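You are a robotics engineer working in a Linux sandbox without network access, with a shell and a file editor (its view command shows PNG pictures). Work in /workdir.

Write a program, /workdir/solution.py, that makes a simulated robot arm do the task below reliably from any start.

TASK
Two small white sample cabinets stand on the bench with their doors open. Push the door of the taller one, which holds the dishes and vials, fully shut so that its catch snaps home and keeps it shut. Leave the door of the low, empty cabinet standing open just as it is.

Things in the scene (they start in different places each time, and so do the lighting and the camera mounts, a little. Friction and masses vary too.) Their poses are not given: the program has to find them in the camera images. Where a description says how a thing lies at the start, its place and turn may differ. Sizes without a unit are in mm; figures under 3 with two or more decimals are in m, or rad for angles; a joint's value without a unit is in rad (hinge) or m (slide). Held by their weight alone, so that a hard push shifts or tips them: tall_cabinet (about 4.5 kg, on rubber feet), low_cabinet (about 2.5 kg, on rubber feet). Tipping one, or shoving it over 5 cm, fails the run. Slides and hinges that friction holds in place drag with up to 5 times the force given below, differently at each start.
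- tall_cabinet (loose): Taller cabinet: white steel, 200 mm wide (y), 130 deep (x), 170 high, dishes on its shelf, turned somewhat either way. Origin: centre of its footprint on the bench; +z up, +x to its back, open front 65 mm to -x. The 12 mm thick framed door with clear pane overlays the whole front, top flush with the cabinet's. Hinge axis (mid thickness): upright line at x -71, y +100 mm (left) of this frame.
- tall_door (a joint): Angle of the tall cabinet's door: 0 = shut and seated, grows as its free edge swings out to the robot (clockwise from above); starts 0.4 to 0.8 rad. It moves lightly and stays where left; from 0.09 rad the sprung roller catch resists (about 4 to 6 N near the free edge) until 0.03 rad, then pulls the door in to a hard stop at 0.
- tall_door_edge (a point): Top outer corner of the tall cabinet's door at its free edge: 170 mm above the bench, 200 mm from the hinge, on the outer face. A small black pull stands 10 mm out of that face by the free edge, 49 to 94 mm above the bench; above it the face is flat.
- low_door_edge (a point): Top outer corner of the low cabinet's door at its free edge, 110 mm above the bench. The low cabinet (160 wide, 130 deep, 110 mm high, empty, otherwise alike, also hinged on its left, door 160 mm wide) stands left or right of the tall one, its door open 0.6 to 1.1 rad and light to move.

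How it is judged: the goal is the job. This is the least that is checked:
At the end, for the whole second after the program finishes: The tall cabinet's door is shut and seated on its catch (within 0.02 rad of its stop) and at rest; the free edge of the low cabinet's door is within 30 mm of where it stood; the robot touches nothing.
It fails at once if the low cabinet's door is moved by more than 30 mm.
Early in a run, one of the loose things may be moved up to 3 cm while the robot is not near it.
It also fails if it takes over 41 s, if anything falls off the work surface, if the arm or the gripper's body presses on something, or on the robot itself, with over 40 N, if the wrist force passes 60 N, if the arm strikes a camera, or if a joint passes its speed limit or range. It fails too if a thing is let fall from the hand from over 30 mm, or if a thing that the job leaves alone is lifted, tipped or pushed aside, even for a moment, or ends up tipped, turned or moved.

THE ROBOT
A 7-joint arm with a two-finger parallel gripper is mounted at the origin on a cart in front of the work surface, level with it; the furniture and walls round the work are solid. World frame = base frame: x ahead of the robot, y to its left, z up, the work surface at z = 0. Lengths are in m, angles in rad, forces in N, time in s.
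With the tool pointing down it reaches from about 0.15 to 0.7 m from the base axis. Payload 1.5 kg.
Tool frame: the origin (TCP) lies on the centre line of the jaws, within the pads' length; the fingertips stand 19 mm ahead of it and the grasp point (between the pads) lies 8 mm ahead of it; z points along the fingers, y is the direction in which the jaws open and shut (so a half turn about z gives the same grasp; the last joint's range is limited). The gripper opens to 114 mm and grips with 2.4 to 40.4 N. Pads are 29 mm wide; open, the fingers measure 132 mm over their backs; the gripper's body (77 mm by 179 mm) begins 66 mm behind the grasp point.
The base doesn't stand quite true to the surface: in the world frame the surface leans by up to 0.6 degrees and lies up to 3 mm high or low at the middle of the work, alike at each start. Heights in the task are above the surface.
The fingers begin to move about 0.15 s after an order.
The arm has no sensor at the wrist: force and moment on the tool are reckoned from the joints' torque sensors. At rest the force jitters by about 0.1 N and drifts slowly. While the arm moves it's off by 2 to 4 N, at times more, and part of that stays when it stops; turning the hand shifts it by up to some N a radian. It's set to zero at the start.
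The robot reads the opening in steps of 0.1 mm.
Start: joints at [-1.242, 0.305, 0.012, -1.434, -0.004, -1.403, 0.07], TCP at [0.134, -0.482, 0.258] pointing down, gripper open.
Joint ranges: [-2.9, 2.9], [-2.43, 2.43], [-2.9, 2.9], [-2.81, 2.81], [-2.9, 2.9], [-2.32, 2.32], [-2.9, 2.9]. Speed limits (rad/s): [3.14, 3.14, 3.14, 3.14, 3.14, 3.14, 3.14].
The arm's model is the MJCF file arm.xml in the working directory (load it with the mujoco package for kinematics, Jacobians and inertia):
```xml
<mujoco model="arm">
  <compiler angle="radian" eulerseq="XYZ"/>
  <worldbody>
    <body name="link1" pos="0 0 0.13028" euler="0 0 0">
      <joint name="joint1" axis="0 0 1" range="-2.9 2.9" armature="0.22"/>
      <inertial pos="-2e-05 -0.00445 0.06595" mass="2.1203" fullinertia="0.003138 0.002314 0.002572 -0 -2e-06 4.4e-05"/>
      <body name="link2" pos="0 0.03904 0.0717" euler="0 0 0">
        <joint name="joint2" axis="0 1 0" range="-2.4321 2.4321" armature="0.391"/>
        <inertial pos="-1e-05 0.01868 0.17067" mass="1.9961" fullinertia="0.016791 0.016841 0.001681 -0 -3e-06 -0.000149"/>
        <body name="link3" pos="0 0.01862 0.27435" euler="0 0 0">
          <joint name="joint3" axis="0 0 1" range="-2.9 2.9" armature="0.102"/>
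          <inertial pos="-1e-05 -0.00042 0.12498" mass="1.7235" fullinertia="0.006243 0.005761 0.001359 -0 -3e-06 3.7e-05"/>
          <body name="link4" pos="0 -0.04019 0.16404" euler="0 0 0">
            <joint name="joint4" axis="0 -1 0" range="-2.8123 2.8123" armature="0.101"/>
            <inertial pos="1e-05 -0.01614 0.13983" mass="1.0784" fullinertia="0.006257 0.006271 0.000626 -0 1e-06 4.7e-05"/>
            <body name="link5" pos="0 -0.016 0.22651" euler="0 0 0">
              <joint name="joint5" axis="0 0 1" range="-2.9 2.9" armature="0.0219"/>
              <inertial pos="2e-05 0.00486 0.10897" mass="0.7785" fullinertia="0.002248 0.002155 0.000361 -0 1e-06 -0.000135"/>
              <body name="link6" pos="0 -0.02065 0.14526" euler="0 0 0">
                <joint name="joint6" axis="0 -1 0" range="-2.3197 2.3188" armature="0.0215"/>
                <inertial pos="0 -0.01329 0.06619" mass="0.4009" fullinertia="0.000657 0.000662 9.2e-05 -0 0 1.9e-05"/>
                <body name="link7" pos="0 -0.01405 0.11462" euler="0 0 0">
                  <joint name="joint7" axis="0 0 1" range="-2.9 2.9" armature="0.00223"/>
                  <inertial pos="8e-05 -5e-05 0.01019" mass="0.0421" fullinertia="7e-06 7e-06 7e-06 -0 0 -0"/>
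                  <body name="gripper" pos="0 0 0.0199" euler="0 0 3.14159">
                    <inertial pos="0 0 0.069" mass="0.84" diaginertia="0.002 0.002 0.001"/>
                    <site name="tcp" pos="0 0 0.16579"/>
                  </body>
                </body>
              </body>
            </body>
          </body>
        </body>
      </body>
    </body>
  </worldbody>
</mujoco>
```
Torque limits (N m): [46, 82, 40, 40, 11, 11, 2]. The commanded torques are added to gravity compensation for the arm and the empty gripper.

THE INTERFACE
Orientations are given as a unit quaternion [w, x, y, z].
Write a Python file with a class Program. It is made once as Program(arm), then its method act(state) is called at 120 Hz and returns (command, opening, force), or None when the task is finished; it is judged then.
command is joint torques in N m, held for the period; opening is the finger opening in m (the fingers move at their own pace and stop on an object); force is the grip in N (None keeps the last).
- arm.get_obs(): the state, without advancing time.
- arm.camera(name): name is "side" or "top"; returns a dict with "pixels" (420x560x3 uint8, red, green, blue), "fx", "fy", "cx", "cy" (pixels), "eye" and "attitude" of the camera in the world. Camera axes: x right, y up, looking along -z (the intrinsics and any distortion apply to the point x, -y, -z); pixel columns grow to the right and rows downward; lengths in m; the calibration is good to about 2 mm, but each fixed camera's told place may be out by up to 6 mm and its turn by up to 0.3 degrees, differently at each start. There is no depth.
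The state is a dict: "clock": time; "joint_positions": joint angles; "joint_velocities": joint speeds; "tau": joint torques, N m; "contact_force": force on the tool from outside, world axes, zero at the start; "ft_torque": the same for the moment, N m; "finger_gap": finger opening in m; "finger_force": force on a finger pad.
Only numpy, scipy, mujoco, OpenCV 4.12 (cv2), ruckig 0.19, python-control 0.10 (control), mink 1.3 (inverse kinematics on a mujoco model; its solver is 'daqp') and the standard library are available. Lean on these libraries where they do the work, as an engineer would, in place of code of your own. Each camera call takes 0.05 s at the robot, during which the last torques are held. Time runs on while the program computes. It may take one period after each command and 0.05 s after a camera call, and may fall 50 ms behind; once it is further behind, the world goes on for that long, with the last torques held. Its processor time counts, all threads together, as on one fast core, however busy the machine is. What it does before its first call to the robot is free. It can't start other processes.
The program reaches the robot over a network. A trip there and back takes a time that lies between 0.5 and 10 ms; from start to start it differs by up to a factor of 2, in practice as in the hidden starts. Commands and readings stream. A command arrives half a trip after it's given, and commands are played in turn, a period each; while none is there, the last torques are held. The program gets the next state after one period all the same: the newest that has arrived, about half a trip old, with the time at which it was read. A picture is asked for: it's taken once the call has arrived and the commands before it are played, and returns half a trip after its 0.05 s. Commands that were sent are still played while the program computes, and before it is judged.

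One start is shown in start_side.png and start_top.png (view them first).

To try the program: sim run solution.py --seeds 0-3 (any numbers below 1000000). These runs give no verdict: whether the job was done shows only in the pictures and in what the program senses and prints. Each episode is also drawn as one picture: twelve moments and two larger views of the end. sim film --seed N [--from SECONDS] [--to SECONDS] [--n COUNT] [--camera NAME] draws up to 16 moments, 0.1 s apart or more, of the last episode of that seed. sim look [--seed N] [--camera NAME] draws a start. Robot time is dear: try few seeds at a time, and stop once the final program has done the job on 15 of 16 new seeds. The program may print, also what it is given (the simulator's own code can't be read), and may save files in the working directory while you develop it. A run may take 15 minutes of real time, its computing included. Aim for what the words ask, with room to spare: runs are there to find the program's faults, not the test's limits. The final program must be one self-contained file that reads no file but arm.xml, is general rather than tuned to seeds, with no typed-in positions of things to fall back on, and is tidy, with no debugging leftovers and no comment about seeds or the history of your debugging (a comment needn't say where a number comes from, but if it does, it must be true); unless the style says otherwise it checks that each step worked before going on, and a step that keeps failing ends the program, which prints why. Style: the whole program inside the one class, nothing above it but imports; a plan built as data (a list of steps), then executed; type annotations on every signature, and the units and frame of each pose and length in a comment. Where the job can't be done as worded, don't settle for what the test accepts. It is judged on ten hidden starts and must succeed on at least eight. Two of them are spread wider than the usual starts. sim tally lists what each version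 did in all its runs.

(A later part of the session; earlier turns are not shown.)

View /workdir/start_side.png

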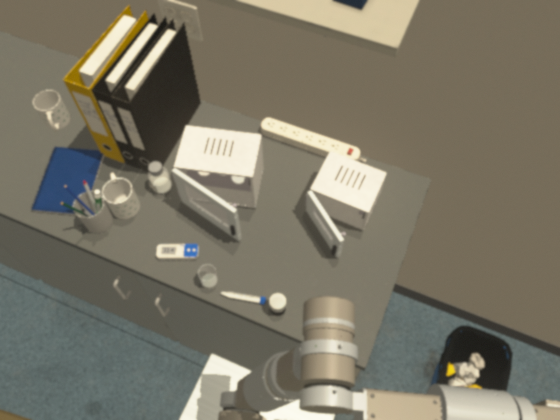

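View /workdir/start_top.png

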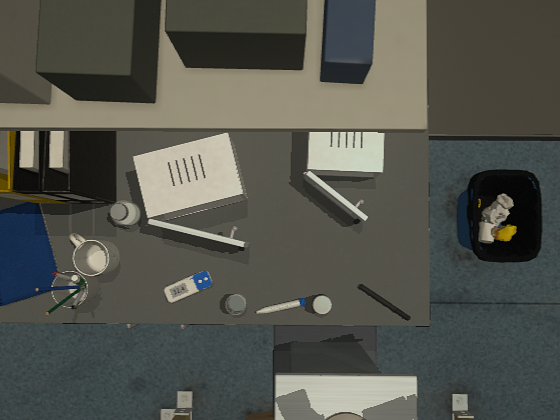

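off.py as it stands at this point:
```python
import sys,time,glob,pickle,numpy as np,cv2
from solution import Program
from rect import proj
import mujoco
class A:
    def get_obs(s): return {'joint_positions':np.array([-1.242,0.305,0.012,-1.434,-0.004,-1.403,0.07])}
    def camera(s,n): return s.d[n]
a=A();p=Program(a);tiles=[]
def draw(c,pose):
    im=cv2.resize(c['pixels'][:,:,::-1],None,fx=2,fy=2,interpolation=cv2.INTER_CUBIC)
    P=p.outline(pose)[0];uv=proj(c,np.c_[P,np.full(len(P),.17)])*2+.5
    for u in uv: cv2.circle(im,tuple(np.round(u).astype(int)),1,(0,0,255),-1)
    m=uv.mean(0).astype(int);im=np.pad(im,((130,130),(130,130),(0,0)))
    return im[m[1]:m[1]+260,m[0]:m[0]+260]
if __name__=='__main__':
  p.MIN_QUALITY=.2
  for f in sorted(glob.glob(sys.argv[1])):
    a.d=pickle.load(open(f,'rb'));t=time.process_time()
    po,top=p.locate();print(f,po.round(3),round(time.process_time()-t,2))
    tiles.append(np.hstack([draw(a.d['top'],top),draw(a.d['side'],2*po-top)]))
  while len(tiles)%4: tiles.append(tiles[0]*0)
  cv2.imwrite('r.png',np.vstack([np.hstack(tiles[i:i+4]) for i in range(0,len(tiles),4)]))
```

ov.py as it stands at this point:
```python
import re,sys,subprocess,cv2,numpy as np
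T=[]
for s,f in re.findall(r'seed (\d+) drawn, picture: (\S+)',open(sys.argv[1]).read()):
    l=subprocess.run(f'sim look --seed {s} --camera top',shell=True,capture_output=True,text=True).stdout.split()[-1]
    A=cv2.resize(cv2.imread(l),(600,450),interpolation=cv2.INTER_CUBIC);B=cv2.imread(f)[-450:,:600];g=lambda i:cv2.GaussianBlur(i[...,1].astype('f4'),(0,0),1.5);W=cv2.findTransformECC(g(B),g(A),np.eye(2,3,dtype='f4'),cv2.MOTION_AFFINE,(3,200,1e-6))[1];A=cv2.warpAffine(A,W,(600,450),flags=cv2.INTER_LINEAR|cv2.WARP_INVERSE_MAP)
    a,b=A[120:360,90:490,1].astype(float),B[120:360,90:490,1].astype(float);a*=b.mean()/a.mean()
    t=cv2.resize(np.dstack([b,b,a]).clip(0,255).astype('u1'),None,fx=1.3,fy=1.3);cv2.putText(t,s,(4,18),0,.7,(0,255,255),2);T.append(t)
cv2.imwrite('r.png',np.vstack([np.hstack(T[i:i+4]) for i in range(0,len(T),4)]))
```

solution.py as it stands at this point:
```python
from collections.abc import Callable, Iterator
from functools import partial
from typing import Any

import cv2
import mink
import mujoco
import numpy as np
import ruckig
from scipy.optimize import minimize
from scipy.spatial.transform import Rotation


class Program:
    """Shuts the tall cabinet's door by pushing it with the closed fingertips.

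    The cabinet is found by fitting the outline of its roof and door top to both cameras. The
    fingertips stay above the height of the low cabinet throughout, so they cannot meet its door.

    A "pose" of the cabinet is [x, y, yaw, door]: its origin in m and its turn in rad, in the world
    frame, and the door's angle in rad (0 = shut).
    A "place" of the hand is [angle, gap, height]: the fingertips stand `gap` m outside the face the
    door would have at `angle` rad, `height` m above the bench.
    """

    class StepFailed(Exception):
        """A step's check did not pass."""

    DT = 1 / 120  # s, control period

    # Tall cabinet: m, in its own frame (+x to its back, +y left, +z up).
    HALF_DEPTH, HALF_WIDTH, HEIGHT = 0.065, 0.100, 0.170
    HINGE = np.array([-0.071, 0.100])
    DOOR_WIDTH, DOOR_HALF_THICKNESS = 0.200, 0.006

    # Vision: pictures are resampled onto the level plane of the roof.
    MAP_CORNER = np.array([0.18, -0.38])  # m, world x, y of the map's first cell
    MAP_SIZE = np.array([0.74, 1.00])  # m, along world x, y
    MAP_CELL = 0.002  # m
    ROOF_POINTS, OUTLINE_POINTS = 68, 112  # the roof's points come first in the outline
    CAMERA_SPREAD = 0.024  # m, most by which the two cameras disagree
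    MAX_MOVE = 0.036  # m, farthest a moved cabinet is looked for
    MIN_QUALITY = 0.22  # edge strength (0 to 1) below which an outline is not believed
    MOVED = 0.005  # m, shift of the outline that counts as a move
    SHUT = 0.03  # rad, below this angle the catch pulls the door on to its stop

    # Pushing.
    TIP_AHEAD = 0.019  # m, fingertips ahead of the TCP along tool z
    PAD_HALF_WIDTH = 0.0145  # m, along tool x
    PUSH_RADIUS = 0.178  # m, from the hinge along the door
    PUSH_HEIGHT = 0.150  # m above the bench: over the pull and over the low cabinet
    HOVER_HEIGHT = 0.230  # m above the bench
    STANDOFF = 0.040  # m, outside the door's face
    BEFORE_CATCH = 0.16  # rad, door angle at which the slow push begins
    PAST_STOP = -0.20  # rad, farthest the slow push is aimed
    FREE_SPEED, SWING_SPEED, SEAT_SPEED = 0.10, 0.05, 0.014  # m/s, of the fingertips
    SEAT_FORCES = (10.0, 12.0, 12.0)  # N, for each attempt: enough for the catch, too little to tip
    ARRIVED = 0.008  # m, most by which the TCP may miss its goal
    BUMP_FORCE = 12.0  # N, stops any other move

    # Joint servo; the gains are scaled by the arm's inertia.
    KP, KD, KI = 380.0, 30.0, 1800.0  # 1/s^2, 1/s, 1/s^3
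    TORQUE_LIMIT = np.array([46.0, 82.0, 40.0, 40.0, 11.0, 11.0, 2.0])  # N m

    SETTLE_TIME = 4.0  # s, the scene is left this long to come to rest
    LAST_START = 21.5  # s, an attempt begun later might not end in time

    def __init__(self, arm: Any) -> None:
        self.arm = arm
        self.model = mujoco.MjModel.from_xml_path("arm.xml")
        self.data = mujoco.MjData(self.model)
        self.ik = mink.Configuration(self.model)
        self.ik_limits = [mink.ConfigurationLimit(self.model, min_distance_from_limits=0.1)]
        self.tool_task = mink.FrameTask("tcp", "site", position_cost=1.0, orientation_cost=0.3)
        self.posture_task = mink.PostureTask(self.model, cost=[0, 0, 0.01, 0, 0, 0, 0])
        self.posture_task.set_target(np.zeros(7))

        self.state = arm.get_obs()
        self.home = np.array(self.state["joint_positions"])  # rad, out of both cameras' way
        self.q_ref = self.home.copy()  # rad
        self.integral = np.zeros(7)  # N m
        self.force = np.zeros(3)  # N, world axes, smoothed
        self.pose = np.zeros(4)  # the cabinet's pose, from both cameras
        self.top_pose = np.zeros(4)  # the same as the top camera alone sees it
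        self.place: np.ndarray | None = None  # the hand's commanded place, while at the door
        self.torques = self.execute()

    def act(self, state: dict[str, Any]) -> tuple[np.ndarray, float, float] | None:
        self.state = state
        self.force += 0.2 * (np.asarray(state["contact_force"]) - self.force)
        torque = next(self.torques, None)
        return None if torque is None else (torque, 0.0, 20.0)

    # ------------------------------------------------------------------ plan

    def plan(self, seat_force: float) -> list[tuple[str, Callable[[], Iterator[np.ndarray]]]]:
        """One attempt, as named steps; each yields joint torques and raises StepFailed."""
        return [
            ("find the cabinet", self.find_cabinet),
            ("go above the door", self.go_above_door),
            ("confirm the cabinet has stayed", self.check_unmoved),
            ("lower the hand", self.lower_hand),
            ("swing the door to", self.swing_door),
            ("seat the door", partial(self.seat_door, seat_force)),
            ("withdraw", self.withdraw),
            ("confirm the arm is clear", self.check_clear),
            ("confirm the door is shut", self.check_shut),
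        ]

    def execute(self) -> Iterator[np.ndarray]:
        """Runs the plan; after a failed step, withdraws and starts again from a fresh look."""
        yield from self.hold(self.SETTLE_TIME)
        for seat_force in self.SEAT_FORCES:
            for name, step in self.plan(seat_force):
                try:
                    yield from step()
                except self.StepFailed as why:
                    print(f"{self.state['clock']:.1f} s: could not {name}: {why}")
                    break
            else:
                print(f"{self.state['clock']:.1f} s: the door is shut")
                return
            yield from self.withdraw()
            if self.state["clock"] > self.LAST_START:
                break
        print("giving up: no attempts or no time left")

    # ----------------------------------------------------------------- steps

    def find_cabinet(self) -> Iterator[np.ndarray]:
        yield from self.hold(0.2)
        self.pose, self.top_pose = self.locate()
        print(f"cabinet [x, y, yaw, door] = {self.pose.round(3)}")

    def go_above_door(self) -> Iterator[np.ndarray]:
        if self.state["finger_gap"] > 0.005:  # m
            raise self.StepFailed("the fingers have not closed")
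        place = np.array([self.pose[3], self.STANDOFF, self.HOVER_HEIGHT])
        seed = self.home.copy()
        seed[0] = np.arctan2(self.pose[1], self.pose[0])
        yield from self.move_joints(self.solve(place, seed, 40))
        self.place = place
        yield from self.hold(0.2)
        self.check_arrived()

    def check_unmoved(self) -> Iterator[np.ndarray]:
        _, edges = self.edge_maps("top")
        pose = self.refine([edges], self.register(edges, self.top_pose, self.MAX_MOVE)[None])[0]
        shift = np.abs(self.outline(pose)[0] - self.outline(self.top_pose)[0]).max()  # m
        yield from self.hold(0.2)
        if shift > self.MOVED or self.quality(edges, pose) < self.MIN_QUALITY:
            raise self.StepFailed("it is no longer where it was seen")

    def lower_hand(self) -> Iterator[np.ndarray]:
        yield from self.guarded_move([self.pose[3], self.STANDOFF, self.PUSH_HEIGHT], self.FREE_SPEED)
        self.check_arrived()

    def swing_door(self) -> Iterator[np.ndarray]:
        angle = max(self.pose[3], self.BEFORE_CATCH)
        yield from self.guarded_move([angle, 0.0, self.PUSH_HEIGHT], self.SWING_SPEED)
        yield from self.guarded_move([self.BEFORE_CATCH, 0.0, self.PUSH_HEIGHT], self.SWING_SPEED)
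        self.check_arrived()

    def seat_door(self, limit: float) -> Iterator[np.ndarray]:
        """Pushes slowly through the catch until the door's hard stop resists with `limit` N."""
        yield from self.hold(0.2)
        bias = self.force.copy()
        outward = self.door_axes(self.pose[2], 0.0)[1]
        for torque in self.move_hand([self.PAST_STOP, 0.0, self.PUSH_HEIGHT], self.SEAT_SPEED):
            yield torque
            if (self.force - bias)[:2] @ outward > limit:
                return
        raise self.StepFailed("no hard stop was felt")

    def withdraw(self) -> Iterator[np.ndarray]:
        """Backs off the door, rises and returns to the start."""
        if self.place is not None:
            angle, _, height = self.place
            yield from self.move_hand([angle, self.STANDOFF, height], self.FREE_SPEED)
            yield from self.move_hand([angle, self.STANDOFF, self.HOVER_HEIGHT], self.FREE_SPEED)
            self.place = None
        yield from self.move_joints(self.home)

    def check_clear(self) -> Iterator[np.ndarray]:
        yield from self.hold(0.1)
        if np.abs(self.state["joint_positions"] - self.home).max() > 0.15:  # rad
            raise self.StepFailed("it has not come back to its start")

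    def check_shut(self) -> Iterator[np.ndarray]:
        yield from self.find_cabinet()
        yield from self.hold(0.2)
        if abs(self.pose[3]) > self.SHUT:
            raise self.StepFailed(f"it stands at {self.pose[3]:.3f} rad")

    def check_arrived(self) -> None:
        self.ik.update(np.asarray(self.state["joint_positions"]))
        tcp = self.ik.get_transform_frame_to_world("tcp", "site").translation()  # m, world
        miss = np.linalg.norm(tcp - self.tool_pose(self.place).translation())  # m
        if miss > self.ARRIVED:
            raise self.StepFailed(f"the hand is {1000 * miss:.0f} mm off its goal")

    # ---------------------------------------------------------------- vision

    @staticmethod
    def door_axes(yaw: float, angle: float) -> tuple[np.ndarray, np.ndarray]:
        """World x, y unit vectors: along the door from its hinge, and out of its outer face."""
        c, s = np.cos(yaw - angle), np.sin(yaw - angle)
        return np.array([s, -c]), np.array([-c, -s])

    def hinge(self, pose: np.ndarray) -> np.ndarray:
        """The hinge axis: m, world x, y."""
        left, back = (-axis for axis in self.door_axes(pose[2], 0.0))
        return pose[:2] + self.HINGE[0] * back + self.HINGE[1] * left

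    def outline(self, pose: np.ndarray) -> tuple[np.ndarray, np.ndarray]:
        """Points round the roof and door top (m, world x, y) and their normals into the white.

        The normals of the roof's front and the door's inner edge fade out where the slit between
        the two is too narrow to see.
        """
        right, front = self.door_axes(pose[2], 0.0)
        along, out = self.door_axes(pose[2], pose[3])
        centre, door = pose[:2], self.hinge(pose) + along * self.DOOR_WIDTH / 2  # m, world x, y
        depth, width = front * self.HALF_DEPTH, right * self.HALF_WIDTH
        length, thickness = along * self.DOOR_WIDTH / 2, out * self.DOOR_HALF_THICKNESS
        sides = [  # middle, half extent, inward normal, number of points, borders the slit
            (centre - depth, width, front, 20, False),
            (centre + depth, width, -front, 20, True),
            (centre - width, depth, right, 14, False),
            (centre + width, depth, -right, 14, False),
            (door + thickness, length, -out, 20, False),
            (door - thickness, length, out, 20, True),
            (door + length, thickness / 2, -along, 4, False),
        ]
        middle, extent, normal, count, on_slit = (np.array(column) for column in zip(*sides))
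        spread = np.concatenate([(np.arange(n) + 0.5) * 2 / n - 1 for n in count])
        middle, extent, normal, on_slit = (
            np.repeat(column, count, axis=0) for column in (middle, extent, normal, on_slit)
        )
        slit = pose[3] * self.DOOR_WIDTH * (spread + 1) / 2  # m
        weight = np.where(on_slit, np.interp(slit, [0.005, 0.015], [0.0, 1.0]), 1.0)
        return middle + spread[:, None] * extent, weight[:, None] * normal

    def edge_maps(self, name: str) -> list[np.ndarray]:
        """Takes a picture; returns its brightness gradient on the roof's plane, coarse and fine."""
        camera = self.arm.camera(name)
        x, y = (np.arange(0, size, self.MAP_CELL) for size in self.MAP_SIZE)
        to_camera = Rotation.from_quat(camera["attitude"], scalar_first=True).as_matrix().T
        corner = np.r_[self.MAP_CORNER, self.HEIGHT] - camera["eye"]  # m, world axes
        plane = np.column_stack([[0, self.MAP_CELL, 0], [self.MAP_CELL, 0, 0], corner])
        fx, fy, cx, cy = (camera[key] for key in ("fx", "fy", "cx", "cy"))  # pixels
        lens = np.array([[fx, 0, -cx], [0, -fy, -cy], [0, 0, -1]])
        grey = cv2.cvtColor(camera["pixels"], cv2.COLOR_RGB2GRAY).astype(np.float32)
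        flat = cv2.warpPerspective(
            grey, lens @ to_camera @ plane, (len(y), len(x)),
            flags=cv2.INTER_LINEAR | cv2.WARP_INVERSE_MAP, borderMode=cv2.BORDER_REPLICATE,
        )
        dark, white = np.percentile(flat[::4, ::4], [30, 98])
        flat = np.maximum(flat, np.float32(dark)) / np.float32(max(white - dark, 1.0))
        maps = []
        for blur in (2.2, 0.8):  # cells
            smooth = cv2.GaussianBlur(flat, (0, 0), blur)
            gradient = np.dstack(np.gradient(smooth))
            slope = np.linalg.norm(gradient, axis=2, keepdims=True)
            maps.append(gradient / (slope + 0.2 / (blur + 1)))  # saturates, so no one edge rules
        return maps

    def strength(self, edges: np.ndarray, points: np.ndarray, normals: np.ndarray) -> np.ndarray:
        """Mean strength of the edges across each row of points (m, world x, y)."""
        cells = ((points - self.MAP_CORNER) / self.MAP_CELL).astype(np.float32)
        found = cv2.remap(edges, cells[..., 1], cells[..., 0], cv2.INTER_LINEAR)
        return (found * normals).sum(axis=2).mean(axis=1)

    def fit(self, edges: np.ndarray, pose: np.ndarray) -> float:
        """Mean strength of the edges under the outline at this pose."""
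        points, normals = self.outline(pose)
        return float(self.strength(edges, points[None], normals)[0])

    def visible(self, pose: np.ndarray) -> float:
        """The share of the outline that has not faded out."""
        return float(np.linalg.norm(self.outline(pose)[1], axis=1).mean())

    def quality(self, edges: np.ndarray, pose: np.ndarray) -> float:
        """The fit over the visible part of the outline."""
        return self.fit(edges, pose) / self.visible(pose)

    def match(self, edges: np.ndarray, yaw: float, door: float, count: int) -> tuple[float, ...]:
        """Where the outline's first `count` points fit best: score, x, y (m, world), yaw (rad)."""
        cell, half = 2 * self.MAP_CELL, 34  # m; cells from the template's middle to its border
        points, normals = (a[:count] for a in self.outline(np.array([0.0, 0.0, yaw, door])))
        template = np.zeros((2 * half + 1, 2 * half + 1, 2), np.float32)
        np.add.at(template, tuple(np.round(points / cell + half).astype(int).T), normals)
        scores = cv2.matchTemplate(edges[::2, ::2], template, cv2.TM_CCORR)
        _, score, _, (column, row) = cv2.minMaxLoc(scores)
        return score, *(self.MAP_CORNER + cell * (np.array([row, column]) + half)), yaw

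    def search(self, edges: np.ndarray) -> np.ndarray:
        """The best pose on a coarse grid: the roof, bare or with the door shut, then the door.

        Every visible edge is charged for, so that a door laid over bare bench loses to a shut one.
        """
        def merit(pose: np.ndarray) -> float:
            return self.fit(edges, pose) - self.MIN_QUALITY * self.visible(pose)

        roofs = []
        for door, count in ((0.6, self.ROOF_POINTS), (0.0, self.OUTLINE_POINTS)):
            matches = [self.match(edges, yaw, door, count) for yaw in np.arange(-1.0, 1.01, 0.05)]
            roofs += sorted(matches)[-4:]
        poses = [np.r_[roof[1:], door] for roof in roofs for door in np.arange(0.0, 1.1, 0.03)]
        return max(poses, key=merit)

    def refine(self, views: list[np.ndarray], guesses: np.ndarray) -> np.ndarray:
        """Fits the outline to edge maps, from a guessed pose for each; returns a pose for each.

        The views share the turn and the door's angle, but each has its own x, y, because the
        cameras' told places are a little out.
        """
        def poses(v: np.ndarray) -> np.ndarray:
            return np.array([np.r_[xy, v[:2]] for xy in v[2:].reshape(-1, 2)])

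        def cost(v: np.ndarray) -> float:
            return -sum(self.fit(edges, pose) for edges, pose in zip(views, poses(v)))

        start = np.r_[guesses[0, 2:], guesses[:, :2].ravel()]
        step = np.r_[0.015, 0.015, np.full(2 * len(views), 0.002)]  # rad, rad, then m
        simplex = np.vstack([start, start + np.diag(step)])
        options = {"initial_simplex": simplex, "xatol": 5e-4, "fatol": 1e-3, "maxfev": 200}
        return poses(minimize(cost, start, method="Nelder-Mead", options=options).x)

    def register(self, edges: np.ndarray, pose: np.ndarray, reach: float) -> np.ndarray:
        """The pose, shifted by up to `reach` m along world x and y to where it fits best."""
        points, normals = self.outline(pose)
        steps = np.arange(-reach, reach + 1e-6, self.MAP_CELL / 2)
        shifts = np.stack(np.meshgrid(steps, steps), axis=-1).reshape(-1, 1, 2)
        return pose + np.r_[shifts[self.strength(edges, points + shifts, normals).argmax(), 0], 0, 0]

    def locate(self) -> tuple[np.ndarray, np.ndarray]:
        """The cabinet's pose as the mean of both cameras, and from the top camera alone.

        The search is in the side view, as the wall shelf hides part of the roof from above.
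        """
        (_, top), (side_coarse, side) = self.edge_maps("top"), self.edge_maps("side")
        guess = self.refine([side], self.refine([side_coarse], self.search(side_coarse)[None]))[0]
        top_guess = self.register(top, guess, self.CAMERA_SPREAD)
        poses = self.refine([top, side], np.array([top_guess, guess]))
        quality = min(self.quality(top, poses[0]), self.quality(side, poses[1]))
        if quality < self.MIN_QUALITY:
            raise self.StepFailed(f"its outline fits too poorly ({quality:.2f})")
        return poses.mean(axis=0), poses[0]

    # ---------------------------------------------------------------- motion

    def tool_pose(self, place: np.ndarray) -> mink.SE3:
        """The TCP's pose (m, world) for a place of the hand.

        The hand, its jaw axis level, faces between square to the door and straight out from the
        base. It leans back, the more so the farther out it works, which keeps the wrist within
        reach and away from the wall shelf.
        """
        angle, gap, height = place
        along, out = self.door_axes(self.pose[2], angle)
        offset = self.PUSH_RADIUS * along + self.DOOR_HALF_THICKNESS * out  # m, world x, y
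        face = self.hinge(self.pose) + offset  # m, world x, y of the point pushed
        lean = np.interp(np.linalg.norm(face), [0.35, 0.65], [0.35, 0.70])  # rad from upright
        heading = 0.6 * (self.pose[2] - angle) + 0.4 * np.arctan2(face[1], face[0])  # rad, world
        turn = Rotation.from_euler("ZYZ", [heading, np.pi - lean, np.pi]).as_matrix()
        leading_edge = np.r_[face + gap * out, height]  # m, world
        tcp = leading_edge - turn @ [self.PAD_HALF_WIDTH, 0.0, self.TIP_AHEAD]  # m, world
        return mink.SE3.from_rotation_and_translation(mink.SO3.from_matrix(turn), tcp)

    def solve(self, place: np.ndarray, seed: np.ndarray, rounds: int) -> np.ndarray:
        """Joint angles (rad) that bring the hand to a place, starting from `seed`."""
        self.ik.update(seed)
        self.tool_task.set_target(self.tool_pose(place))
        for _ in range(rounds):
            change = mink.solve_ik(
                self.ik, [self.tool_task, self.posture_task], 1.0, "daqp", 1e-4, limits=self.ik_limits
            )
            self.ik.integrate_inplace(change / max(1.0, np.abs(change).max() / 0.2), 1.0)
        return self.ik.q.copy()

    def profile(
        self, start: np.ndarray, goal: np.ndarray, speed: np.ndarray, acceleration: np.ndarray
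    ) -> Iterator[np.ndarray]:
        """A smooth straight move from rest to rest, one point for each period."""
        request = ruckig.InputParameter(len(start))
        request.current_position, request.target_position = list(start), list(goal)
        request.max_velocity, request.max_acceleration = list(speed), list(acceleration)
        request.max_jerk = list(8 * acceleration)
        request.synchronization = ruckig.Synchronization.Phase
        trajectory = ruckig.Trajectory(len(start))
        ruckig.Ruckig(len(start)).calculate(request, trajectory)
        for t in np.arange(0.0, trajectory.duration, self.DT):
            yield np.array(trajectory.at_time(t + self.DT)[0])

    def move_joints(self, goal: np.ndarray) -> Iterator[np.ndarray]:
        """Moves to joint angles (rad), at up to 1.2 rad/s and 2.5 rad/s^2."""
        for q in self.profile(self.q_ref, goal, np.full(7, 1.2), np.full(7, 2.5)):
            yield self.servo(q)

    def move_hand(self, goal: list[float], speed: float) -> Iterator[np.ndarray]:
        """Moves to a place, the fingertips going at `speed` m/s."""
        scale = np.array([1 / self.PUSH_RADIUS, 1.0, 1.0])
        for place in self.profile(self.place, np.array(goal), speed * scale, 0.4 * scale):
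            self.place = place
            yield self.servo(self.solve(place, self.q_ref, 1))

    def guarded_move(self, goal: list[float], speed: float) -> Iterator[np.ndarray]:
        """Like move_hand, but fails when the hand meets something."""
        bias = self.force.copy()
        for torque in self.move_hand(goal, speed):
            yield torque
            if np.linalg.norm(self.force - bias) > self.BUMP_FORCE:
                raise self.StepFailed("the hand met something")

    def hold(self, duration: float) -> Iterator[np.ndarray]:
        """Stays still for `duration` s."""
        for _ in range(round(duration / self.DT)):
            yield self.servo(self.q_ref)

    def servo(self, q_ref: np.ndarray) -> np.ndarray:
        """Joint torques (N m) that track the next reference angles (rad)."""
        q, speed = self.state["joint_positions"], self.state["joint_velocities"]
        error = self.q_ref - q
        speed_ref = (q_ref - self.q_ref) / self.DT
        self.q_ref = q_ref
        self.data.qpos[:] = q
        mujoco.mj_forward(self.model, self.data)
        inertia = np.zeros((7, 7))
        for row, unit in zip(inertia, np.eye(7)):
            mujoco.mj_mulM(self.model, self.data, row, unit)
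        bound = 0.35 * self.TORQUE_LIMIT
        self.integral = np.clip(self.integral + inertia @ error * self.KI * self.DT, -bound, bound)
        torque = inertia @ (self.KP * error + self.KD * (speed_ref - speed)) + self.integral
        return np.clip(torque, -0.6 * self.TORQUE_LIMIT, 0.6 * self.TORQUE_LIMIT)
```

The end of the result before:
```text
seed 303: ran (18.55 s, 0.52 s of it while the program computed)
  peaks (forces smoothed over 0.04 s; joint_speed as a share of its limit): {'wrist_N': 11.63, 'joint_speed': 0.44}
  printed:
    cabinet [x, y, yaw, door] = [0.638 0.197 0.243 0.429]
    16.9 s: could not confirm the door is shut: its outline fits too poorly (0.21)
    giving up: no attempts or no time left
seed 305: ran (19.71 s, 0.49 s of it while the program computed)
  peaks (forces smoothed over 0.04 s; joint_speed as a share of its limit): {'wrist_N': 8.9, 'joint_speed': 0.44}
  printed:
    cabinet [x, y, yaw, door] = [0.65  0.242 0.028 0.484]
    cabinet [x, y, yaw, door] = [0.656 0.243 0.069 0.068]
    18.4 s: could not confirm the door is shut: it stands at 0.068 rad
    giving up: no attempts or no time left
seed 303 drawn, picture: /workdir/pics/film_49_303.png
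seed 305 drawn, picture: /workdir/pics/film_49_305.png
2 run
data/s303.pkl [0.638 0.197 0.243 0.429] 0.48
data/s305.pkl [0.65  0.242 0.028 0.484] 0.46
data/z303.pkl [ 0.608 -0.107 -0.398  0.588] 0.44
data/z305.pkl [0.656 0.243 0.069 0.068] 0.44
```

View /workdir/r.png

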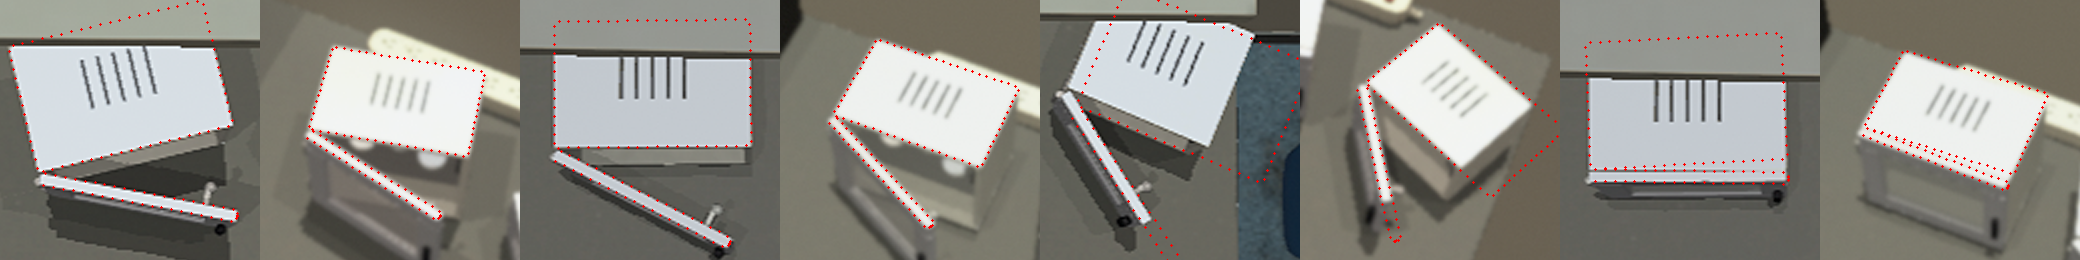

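```bash
cd /workdir; python - <<'E'
s=open('solution.py').read()
def rep(a,b):
    global s
    assert a in s,a
    s=s.replace(a,b)
a=s.index("    def locate(");b=s.index("    # ---------------------------------------------------------------- motion")
s=s[:a]+'''    def locate(self, top: np.ndarray, side: np.ndarray, side_coarse: np.ndarray) -> np.ndarray:
        """Finds the cabinet afresh; returns its pose in the top view and in the side view.

        The search is in the side view, as the wall shelf hides part of the roof from above.
        """
        guess = self.refine([side], self.refine([side_coarse], self.search(side_coarse)[None]))[0]
        top_guess = self.register(top, guess, self.CAMERA_SPREAD)
        return self.refine([top, side], np.array([top_guess, guess]))

    def track(self, top: np.ndarray, side: np.ndarray) -> np.ndarray | None:
        """The known poses with the door's angle measured anew, or None if the cabinet has moved."""
        options = [np.c_[self.seen[:, :3], [door, door]] for door in np.arange(-0.04, 1.1, 0.004)]
        poses = max(options, key=lambda pair: self.fit(top, pair[0]) + self.fit(side, pair[1]))
        shift = np.linalg.norm(self.register(side, poses[1], self.MAX_MOVE) - poses[1])  # m
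        return poses if shift <= self.MOVED else None

'''+s[b:]
rep('''        self.pose, self.top_pose = self.locate()
''','''        (_, top), (side_coarse, side) = self.edge_maps("top"), self.edge_maps("side")
        poses = None if self.seen is None else self.track(top, side)
        if poses is None:
            poses = self.locate(top, side, side_coarse)
        quality = min(self.quality(top, poses[0]), self.quality(side, poses[1]))
        if quality < self.MIN_QUALITY:
            self.seen = None
            raise self.StepFailed(f"its outline fits too poorly ({quality:.2f})")
        self.seen, self.pose = poses, poses.mean(axis=0)
''')
rep('''        self.pose = np.zeros(4)  # the cabinet's pose, from both cameras
        self.top_pose = np.zeros(4)  # the same as the top camera alone sees it
''','''        self.seen: np.ndarray | None = None  # the cabinet's pose in the top and in the side view
        self.pose = np.zeros(4)  # the mean of the two
''')
s=s.replace("self.top_pose","self.seen[0]")
rep('''            raise self.StepFailed("it is no longer''','''            self.seen = None
            raise self.StepFailed("it is no longer''')
rep("    MIN_QUALITY = 0.22  #","    EDGE_CHARGE = 0.2  # edge strength (0 to 1) at which an edge begins to count in the search\n    MIN_QUALITY = 0.3  #")
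rep("self.MIN_QUALITY * self.visible","self.EDGE_CHARGE * self.visible")
open('solution.py','w').write(s)
E
cat > t2.py <<'E'
from off import *
import copy,os
rng=np.random.default_rng(1)
def maps(f,noise=0,shift=(0,0)):
    a.d=pickle.load(open(f,'rb'))
    for n in('top','side'):
        c=a.d[n];c['eye'][:2]+=shift
        if noise:c['pixels']=np.clip(c['pixels']*rng.uniform(.6,1.25)+rng.normal(0,3,c['pixels'].shape),0,255).astype('u1')
    (_,t),(sc,s)=p.edge_maps('top'),p.edge_maps('side');return t,s,sc
for f in sorted(glob.glob('data/s*')):
    t,s,sc=maps(f);P=p.locate(t,s,sc);p.seen=P
    # best rival away from the true place
    e=sc.copy();i,j=((P[1,:2]-p.MAP_CORNER)/p.MAP_CELL).astype(int);m=np.zeros(e.shape[:2],'u1')
    for q in p.outline(P[1])[0]: cv2.circle(m,tuple(((q-p.MAP_CORNER)/p.MAP_CELL).astype(int)[::-1].tolist()),7,1,-1)
    e[m>0]=0;r=p.search(e);R=p.locate(t,s,e)
    o='%s q %.2f %.2f | coarse true %.2f rival %.2f rivalq %.2f'%(f[5:9],p.quality(t,P[0]),p.quality(s,P[1]),p.fit(sc,p.search(sc)),p.fit(sc,r),min(p.quality(t,R[0]),p.quality(s,R[1])))
    o+=' | moved seen %s'%all(p.track(*maps(f,0,sh)[:2]) is None for sh in((.008,0),(0,-.008),(-.02,.02)))
    for k in 'yz':
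        g=f.replace('/s','/'+k)
        if os.path.exists(g):
            t,s,sc=maps(g);T=p.track(t,s);o+=' | %s '%k+('NONE' if T is None else '%.3f q %.2f %.2f'%(T[0,3],p.quality(t,T[0]),p.quality(s,T[1])))
            o+=str([None if (T:=p.track(*maps(g,1)[:2])) is None else float(T[0,3].round(3)) for _ in range(3)])
    print(o)
E
python t2.py
```

```text
s000 q 0.60 0.64 | coarse true 0.62 rival 0.41 rivalq 0.15 | moved seen True | z -0.004 q 0.61 0.63[-0.004, -0.004, -0.004]
s001 q 0.50 0.57 | coarse true 0.56 rival 0.41 rivalq 0.24 | moved seen True | z -0.000 q 0.41 0.57[-0.0, -0.0, -0.0]
s002 q 0.55 0.61 | coarse true 0.61 rival 0.39 rivalq 0.23 | moved seen True
s003 q 0.46 0.60 | coarse true 0.58 rival 0.36 rivalq 0.25 | moved seen True
s004 q 0.53 0.61 | coarse true 0.61 rival 0.38 rivalq 0.28 | moved seen True
s005 q 0.56 0.57 | coarse true 0.57 rival 0.40 rivalq 0.31 | moved seen True
s006 q 0.59 0.62 | coarse true 0.61 rival 0.36 rivalq 0.33 | moved seen True
s007 q 0.51 0.58 | coarse true 0.58 rival 0.40 rivalq 0.25 | moved seen True
s008 q 0.51 0.52 | coarse true 0.51 rival 0.41 rivalq 0.23 | moved seen True
s009 q 0.70 0.63 | coarse true 0.61 rival 0.23 rivalq 0.25 | moved seen True
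s010 q 0.65 0.58 | coarse true 0.57 rival 0.39 rivalq 0.24 | moved seen True
s011 q 0.71 0.61 | coarse true 0.61 rival 0.38 rivalq 0.30 | moved seen False
s012 q 0.53 0.54 | coarse true 0.54 rival 0.42 rivalq 0.31 | moved seen True
s013 q 0.44 0.60 | coarse true 0.59 rival 0.43 rivalq 0.31 | moved seen False | y 0.096 q 0.39 0.59[0.092, 0.096, 0.092] | z 0.004 q 0.34 0.60[0.004, 0.004, 0.004]
s014 q 0.52 0.56 | coarse true 0.56 rival 0.38 rivalq 0.32 | moved seen False
s015 q 0.48 0.55 | coarse true 0.54 rival 0.37 rivalq 0.25 | moved seen True
s016 q 0.60 0.57 | coarse true 0.57 rival 0.41 rivalq 0.37 | moved seen True
s017 q 0.71 0.64 | coarse true 0.62 rival 0.40 rivalq 0.35 | moved seen True
s018 q 0.48 0.58 | coarse true 0.56 rival 0.38 rivalq 0.25 | moved seen True
s019 q 0.49 0.60 | coarse true 0.59 rival 0.36 rivalq 0.33 | moved seen True
s100 q 0.50 0.61 | coarse true 0.59 rival 0.43 rivalq 0.32 | moved seen True | z -0.000 q 0.42 0.60[-0.0, -0.0, 0.004]
s101 q 0.64 0.63 | coarse true 0.62 rival 0.37 rivalq 0.36 | moved seen True | z -0.000 q 0.62 0.64[-0.0, -0.0, -0.0]
s102 q 0.62 0.65 | coarse true 0.62 rival 0.39 rivalq 0.16 | moved seen True | z -0.000 q 0.57 0.65[-0.0, -0.0, -0.0]
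s103 q 0.54 0.61 | coarse true 0.59 rival 0.29 rivalq 0.20 | moved seen True | z -0.000 q 0.48 0.61[-0.0, -0.0, -0.0]
s104 q 0.68 0.64 | coarse true 0.62 rival 0.41 rivalq 0.35 | moved seen False | z -0.004 q 0.67 0.62[-0.004, -0.004, -0.004]
s105 q 0.56 0.60 | coarse true 0.58 rival 0.30 rivalq 0.14 | moved seen True | z -0.004 q 0.49 0.59[-0.004, -0.004, -0.008]
s207 q 0.56 0.61 | coarse true 0.59 rival 0.37 rivalq 0.37 | moved seen True | z -0.000 q 0.47 0.60[-0.0, -0.0, -0.0]
s303 q 0.55 0.54 | coarse true 0.53 rival 0.43 rivalq 0.21 | moved seen True | z 0.004 q 0.47 0.50[0.004, 0.004, 0.004]
s305 q 0.53 0.57 | coarse true 0.57 rival 0.27 rivalq 0.09 | moved seen True | z 0.004 q 0.45 0.54[0.004, 0.004, 0.004]
```

```bash
cd /workdir; python - <<'E'
s=open('solution.py').read()
def rep(a,b):
    global s
    assert a in s,a
    s=s.replace(a,b)
rep("MIN_QUALITY = 0.3  #","MIN_QUALITY = 0.24  #")
rep("    SHUT = 0.03  # rad, below this angle the catch pulls the door on to its stop","    SHUT = 0.02  # rad, door angle that counts as shut")
rep("if abs(self.pose[3]) > self.SHUT","if self.pose[3] > self.SHUT")
rep('''        self.seen, self.pose = poses, poses.mean(axis=0)
''','''        pose = poses.mean(axis=0)
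        if self.pose is not None and np.linalg.norm(pose[:2] - self.pose[:2]) > 2 * self.MAX_MOVE:
            raise self.StepFailed("what was found stands too far off to be the same cabinet")
        self.seen, self.pose = poses, pose
''')
rep("        self.pose = np.zeros(4)  # the mean of the two","        self.pose: np.ndarray | None = None  # the mean of the two, as last found")
open('solution.py','w').write(s)
E
sim run solution.py --seeds 400-407 > a.log; grep -v -e drawn -e printed a.log; python ov.py a.log
```

View /workdir/r.png

```text
seed 400: ran (18.62 s, 0.26 s of it while the program computed)
  peaks (forces smoothed over 0.04 s; joint_speed as a share of its limit): {'wrist_N': 15.95, 'joint_speed': 0.43}
    cabinet [x, y, yaw, door] = [ 0.611 -0.009  0.237  0.648]
    cabinet [x, y, yaw, door] = [ 0.611 -0.009  0.237  0.004]
    17.3 s: the door is shut
seed 401: ran (19.37 s, 0.23 s of it while the program computed)
  peaks (forces smoothed over 0.04 s; joint_speed as a share of its limit): {'wrist_N': 15.76, 'joint_speed': 0.44}
    cabinet [x, y, yaw, door] = [0.598 0.194 0.084 0.511]
    cabinet [x, y, yaw, door] = [ 0.598  0.194  0.084 -0.   ]
    18.1 s: the door is shut
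seed 402: ran (18.83 s, 0.27 s of it while the program computed)
  peaks (forces smoothed over 0.04 s; joint_speed as a share of its limit): {'wrist_N': 12.0, 'joint_speed': 0.46}
    cabinet [x, y, yaw, door] = [ 0.691 -0.029  0.308  0.623]
    cabinet [x, y, yaw, door] = [ 0.691 -0.029  0.308 -0.   ]
    17.5 s: the door is shut
seed 403: ran (18.37 s, 0.26 s of it while the program computed)
  peaks (forces smoothed over 0.04 s; joint_speed as a share of its limit): {'wrist_N': 11.36, 'joint_speed': 0.43}
    cabinet [x, y, yaw, door] = [0.594 0.174 0.322 0.409]
    cabinet [x, y, yaw, door] = [ 0.594  0.174  0.322 -0.   ]
    17.1 s: the door is shut
seed 404: ran (19.07 s, 0.25 s of it while the program computed)
  peaks (forces smoothed over 0.04 s; joint_speed as a share of its limit): {'wrist_N': 14.88, 'joint_speed': 0.43}
    cabinet [x, y, yaw, door] = [0.568 0.178 0.156 0.451]
    cabinet [x, y, yaw, door] = [ 0.568  0.178  0.156 -0.   ]
    17.8 s: the door is shut
seed 405: ran (19.07 s, 0.25 s of it while the program computed)
  peaks (forces smoothed over 0.04 s; joint_speed as a share of its limit): {'wrist_N': 14.36, 'joint_speed': 0.43}
    cabinet [x, y, yaw, door] = [0.635 0.041 0.333 0.596]
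    cabinet [x, y, yaw, door] = [ 0.635  0.041  0.333 -0.   ]
    17.8 s: the door is shut
seed 406: ran (18.36 s, 0.24 s of it while the program computed)
  peaks (forces smoothed over 0.04 s; joint_speed as a share of its limit): {'wrist_N': 15.76, 'joint_speed': 0.44}
    cabinet [x, y, yaw, door] = [ 0.618  0.067 -0.164  0.411]
    cabinet [x, y, yaw, door] = [ 0.618  0.067 -0.164 -0.   ]
    17.1 s: the door is shut
seed 407: ran (19.37 s, 0.23 s of it while the program computed)
  peaks (forces smoothed over 0.04 s; joint_speed as a share of its limit): {'wrist_N': 13.15, 'joint_speed': 0.43}
    cabinet [x, y, yaw, door] = [ 0.624  0.241 -0.353  0.453]
    cabinet [x, y, yaw, door] = [ 0.624  0.241 -0.353 -0.004]
    18.1 s: the door is shut
8 run
```

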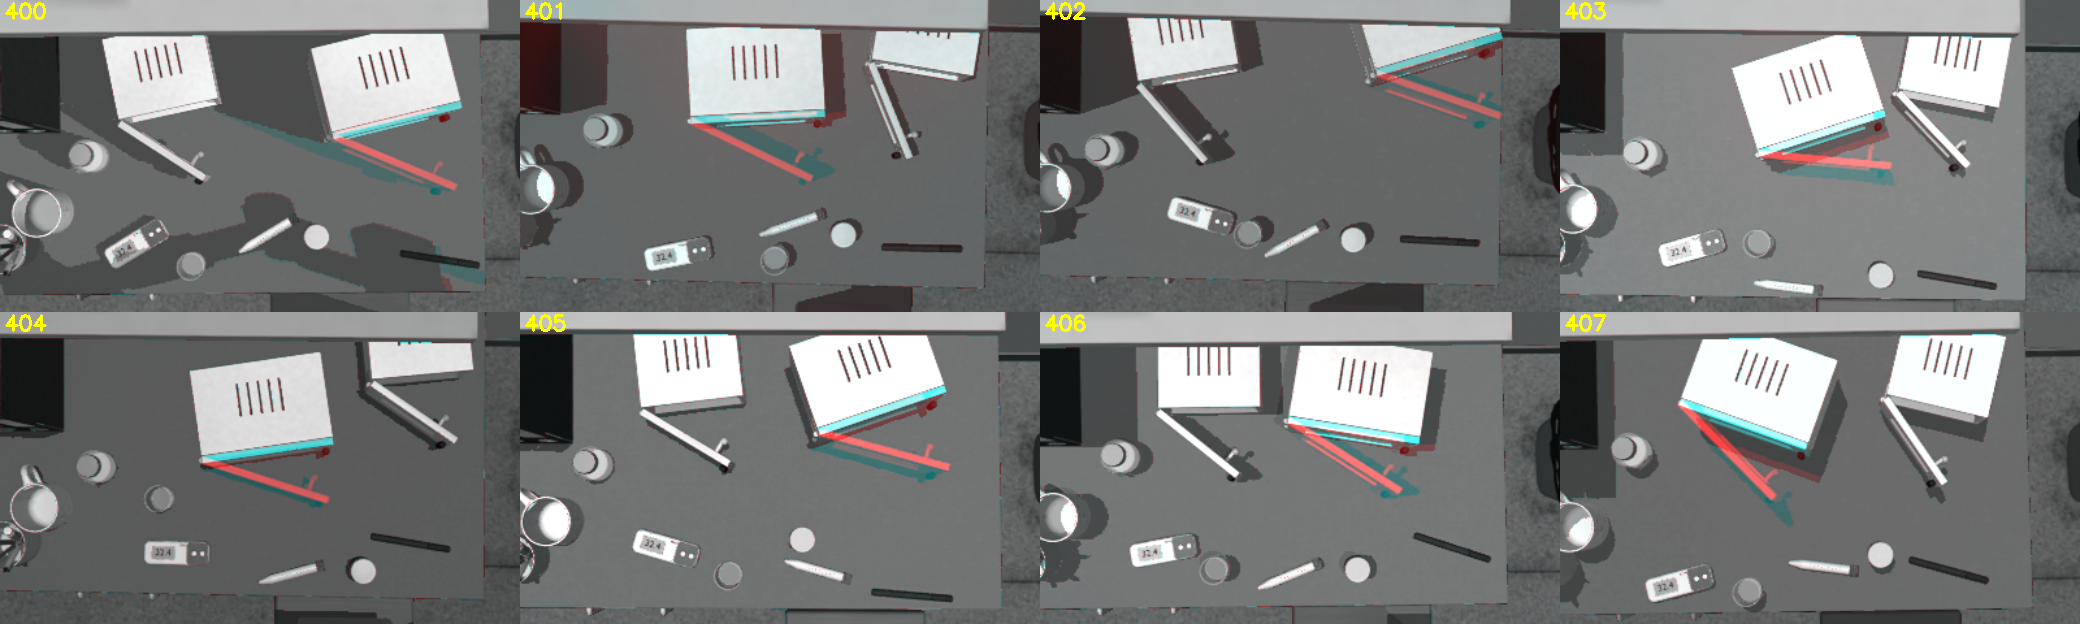

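```bash
cd /workdir; sim run solution.py --seeds 408-415 > b.log; grep -v -e drawn -e printed b.log; python ov.py b.log
cp solution.py dev.py; cat >> dev.py <<'E'
Program.SEAT_FORCES=(10.0,3.0,12.0); Program.LAST_START=27
_loc=Program.locate
def _l(s,*a):
    P=_loc(s,*a)
    if not hasattr(s,'_done'): s._done=1; return P+[.02,.02,0,0]
    return P
Program.locate=_l
E
sim run dev.py --seeds 303
```

View /workdir/r.png

```text
seed 408: ran (18.8 s, 0.3 s of it while the program computed)
  peaks (forces smoothed over 0.04 s; joint_speed as a share of its limit): {'wrist_N': 13.48, 'joint_speed': 0.44}
    cabinet [x, y, yaw, door] = [ 0.659 -0.066 -0.251  0.549]
    cabinet [x, y, yaw, door] = [ 0.659 -0.066 -0.251 -0.   ]
    17.5 s: the door is shut
seed 409: ran (19.72 s, 0.31 s of it while the program computed)
  peaks (forces smoothed over 0.04 s; joint_speed as a share of its limit): {'wrist_N': 15.51, 'joint_speed': 0.43}
    cabinet [x, y, yaw, door] = [ 0.625  0.226 -0.144  0.55 ]
    cabinet [x, y, yaw, door] = [ 0.625  0.226 -0.144  0.004]
    18.4 s: the door is shut
seed 410: ran (18.08 s, 0.27 s of it while the program computed)
  peaks (forces smoothed over 0.04 s; joint_speed as a share of its limit): {'wrist_N': 10.93, 'joint_speed': 0.43}
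    cabinet [x, y, yaw, door] = [0.654 0.049 0.256 0.489]
    cabinet [x, y, yaw, door] = [0.654 0.049 0.256 0.004]
    16.8 s: the door is shut
seed 411: ran (18.97 s, 0.33 s of it while the program computed)
  peaks (forces smoothed over 0.04 s; joint_speed as a share of its limit): {'wrist_N': 13.31, 'joint_speed': 0.43}
    cabinet [x, y, yaw, door] = [0.557 0.078 0.357 0.519]
    cabinet [x, y, yaw, door] = [ 0.557  0.078  0.357 -0.   ]
    17.7 s: the door is shut
seed 412: ran (19.28 s, 0.29 s of it while the program computed)
  peaks (forces smoothed over 0.04 s; joint_speed as a share of its limit): {'wrist_N': 12.4, 'joint_speed': 0.44}
    cabinet [x, y, yaw, door] = [ 0.621 -0.029  0.108  0.75 ]
    cabinet [x, y, yaw, door] = [ 0.621 -0.029  0.108  0.004]
    18.0 s: the door is shut
seed 413: ran (19.39 s, 0.26 s of it while the program computed)
  peaks (forces smoothed over 0.04 s; joint_speed as a share of its limit): {'wrist_N': 9.84, 'joint_speed': 0.44}
    cabinet [x, y, yaw, door] = [ 0.653  0.266 -0.143  0.464]
    cabinet [x, y, yaw, door] = [ 0.653  0.266 -0.143 -0.   ]
    18.1 s: the door is shut
seed 414: ran (19.92 s, 0.21 s of it while the program computed)
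  peaks (forces smoothed over 0.04 s; joint_speed as a share of its limit): {'wrist_N': 15.48, 'joint_speed': 0.43}
    cabinet [x, y, yaw, door] = [ 0.588  0.266 -0.311  0.528]
    cabinet [x, y, yaw, door] = [ 0.588  0.266 -0.311 -0.   ]
    18.6 s: the door is shut
seed 415: ran (18.43 s, 0.27 s of it while the program computed)
  peaks (forces smoothed over 0.04 s; joint_speed as a share of its limit): {'wrist_N': 10.68, 'joint_speed': 0.44}
    cabinet [x, y, yaw, door] = [ 0.64  -0.026 -0.099  0.572]
    cabinet [x, y, yaw, door] = [ 0.64  -0.026 -0.099  0.004]
    17.1 s: the door is shut
8 run
seed 303: ran (29.2 s, 0.56 s of it while the program computed)
  peaks (forces smoothed over 0.04 s; joint_speed as a share of its limit): {'wrist_N': 12.91, 'joint_speed': 0.44}
  printed:
    4.2 s: could not find the cabinet: its outline fits too poorly (-0.07)
    cabinet [x, y, yaw, door] = [0.638 0.197 0.244 0.431]
    cabinet [x, y, yaw, door] = [0.638 0.197 0.244 0.1  ]
    16.5 s: could not confirm the door is shut: it stands at 0.100 rad
    cabinet [x, y, yaw, door] = [0.638 0.197 0.244 0.1  ]
    cabinet [x, y, yaw, door] = [0.638 0.197 0.244 0.004]
    27.9 s: the door is shut
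seed 303 drawn, picture: /workdir/pics/film_66_303.png
1 run
```

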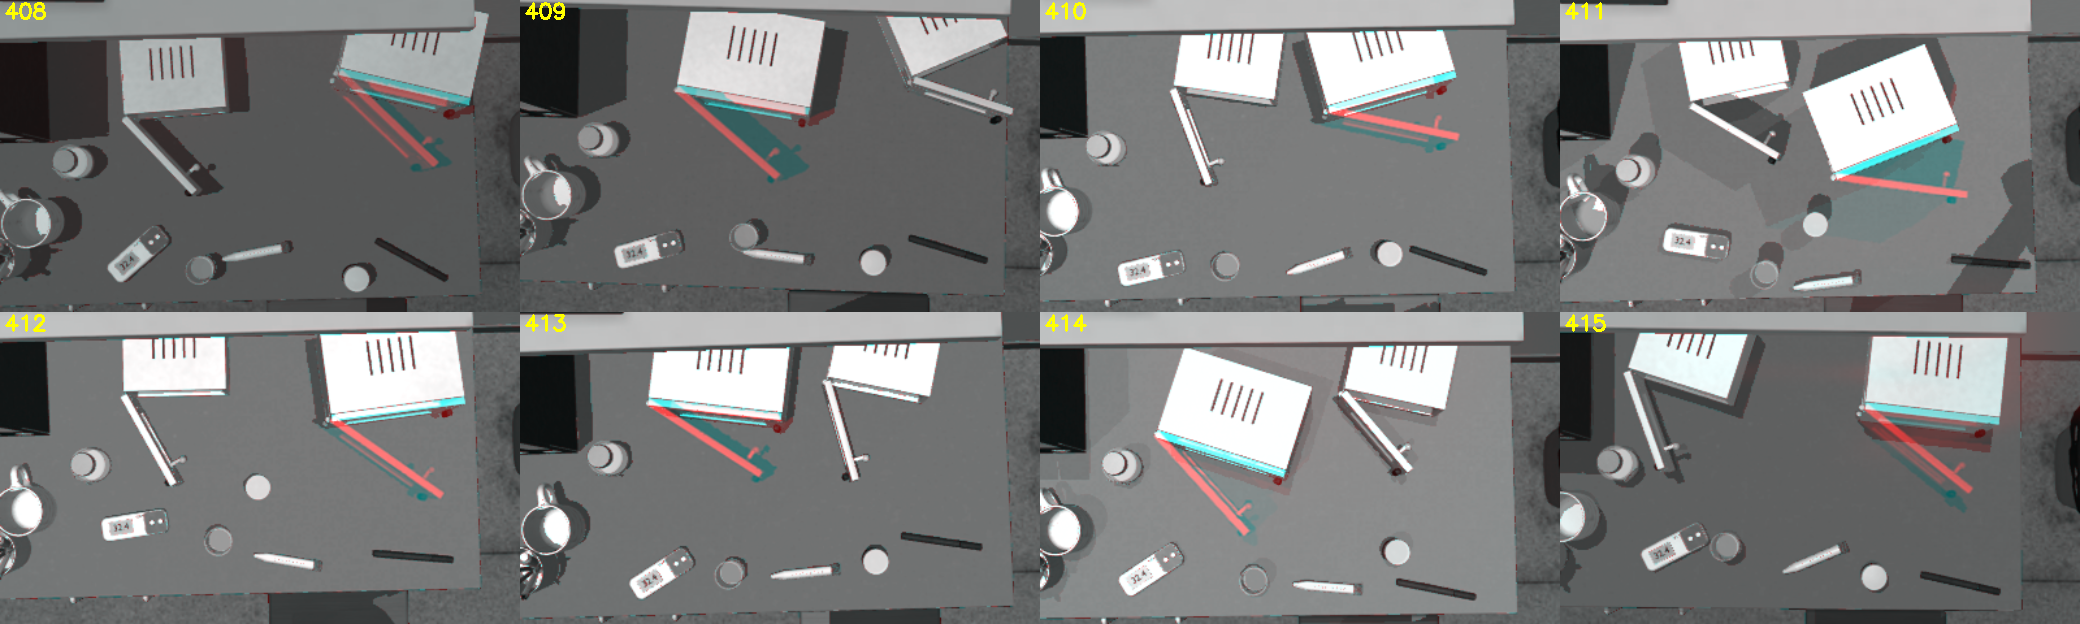

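```bash
cd /workdir; python - <<'E'
from off import *
import io,contextlib,copy
p.state.update(joint_velocities=np.zeros(7))
for f in sorted(glob.glob('logs/s*')):
    L,pics=pickle.load(open(f,'rb'));p.seen=p.pose=None;r=[]
    for sh in((0,0),(.02,.02),(-.03,0),(0,.01)):
      with contextlib.redirect_stdout(io.StringIO()):
        p.seen=None;a.d={'top':pics[2][2],'side':pics[3][2]};list(p.find_cabinet());p0=p.pose
        def mv(c): c=copy.deepcopy(c);c['eye'][:2]+=sh;return c
        a.d={'top':mv(pics[4][2])}
        try: list(p.check_unmoved());r.append('stay')
        except p.StepFailed:
            a.d={'top':mv(pics[2][2]),'side':mv(pics[3][2])};list(p.find_cabinet());r.append('moved %.1fmm'%(1e3*np.linalg.norm((p.pose-p0)[:2]-sh)))
    print(f,r)
E
sim tally | tail -25; grep -n -i -e dbg -e 'seed [0-9]' solution.py
```

```text
logs/s000.pkl ['stay', 'moved 0.0mm', 'moved 0.0mm', 'moved 0.1mm']
logs/s001.pkl ['stay', 'moved 0.0mm', 'moved 0.1mm', 'moved 0.1mm']
logs/s013.pkl ['stay', 'moved 0.0mm', 'moved 0.1mm', 'moved 0.1mm']
logs/s100.pkl ['stay', 'moved 0.0mm', 'moved 0.1mm', 'moved 0.1mm']
logs/s101.pkl ['stay', 'moved 0.0mm', 'moved 0.0mm', 'moved 0.1mm']
logs/s102.pkl ['stay', 'moved 0.2mm', 'moved 0.1mm', 'moved 0.1mm']
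logs/s103.pkl ['stay', 'moved 0.0mm', 'moved 0.1mm', 'moved 0.0mm']
logs/s104.pkl ['stay', 'moved 0.0mm', 'moved 0.0mm', 'moved 0.0mm']
logs/s105.pkl ['stay', 'moved 0.1mm', 'moved 0.0mm', 'moved 0.1mm']
logs/s207.pkl ['stay', 'moved 0.1mm', 'moved 0.1mm', 'moved 0.0mm']
logs/s303.pkl ['stay', 'moved 0.2mm', 'moved 0.1mm', 'moved 0.1mm']
logs/s305.pkl ['stay', 'moved 0.0mm', 'moved 0.1mm', 'moved 0.0mm']
version 1, cap.py: 2 runs, on seeds 0-1; peak wrist force 2 N, highest fall 0 mm, largest shift of a thing to be left alone 0 mm
version 2, cap.py: 18 runs, on seeds 2-19; peak wrist force 2 N, highest fall 0 mm, largest shift of a thing to be left alone 0 mm
version 3, dev.py: 2 runs, on seeds 0-1; peak wrist force 14 N, highest fall 0 mm, largest shift of a thing to be left alone 0 mm
version 4, dev.py: 1 runs, on seeds 13; peak wrist force 11 N, highest fall 0 mm, largest shift of a thing to be left alone 0 mm
version 5, dev.py: 6 runs, on seeds 100-105; peak wrist force 16 N, highest fall 0 mm, largest shift of a thing to be left alone 0 mm
version 6, dev.py: 1 runs, on seeds 11; peak wrist force 15 N, highest fall 0 mm, largest shift of a thing to be left alone 0 mm
version 7, solution.py: 8 runs, on seeds 200-207; peak wrist force 17 N, highest fall 0 mm, largest shift of a thing to be left alone 0 mm
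version 8, dev.py: 1 runs, on seeds 207; peak wrist force 15 N, highest fall 0 mm, largest shift of a thing to be left alone 0 mm
version 9, solution.py: 8 runs, on seeds 300-307; peak wrist force 16 N, highest fall 0 mm, largest shift of a thing to be left alone 0 mm
version 10, dev.py: 2 runs, on seeds 303,305; peak wrist force 12 N, highest fall 0 mm, largest shift of a thing to be left alone 0 mm
version 11, solution.py as it stands: 16 runs, on seeds 400-415; peak wrist force 16 N, highest fall 0 mm, largest shift of a thing to be left alone 0 mm
version 12, dev.py: 1 runs, on seeds 303; peak wrist force 13 N, highest fall 0 mm, largest shift of a thing to be left alone 0 mm
```

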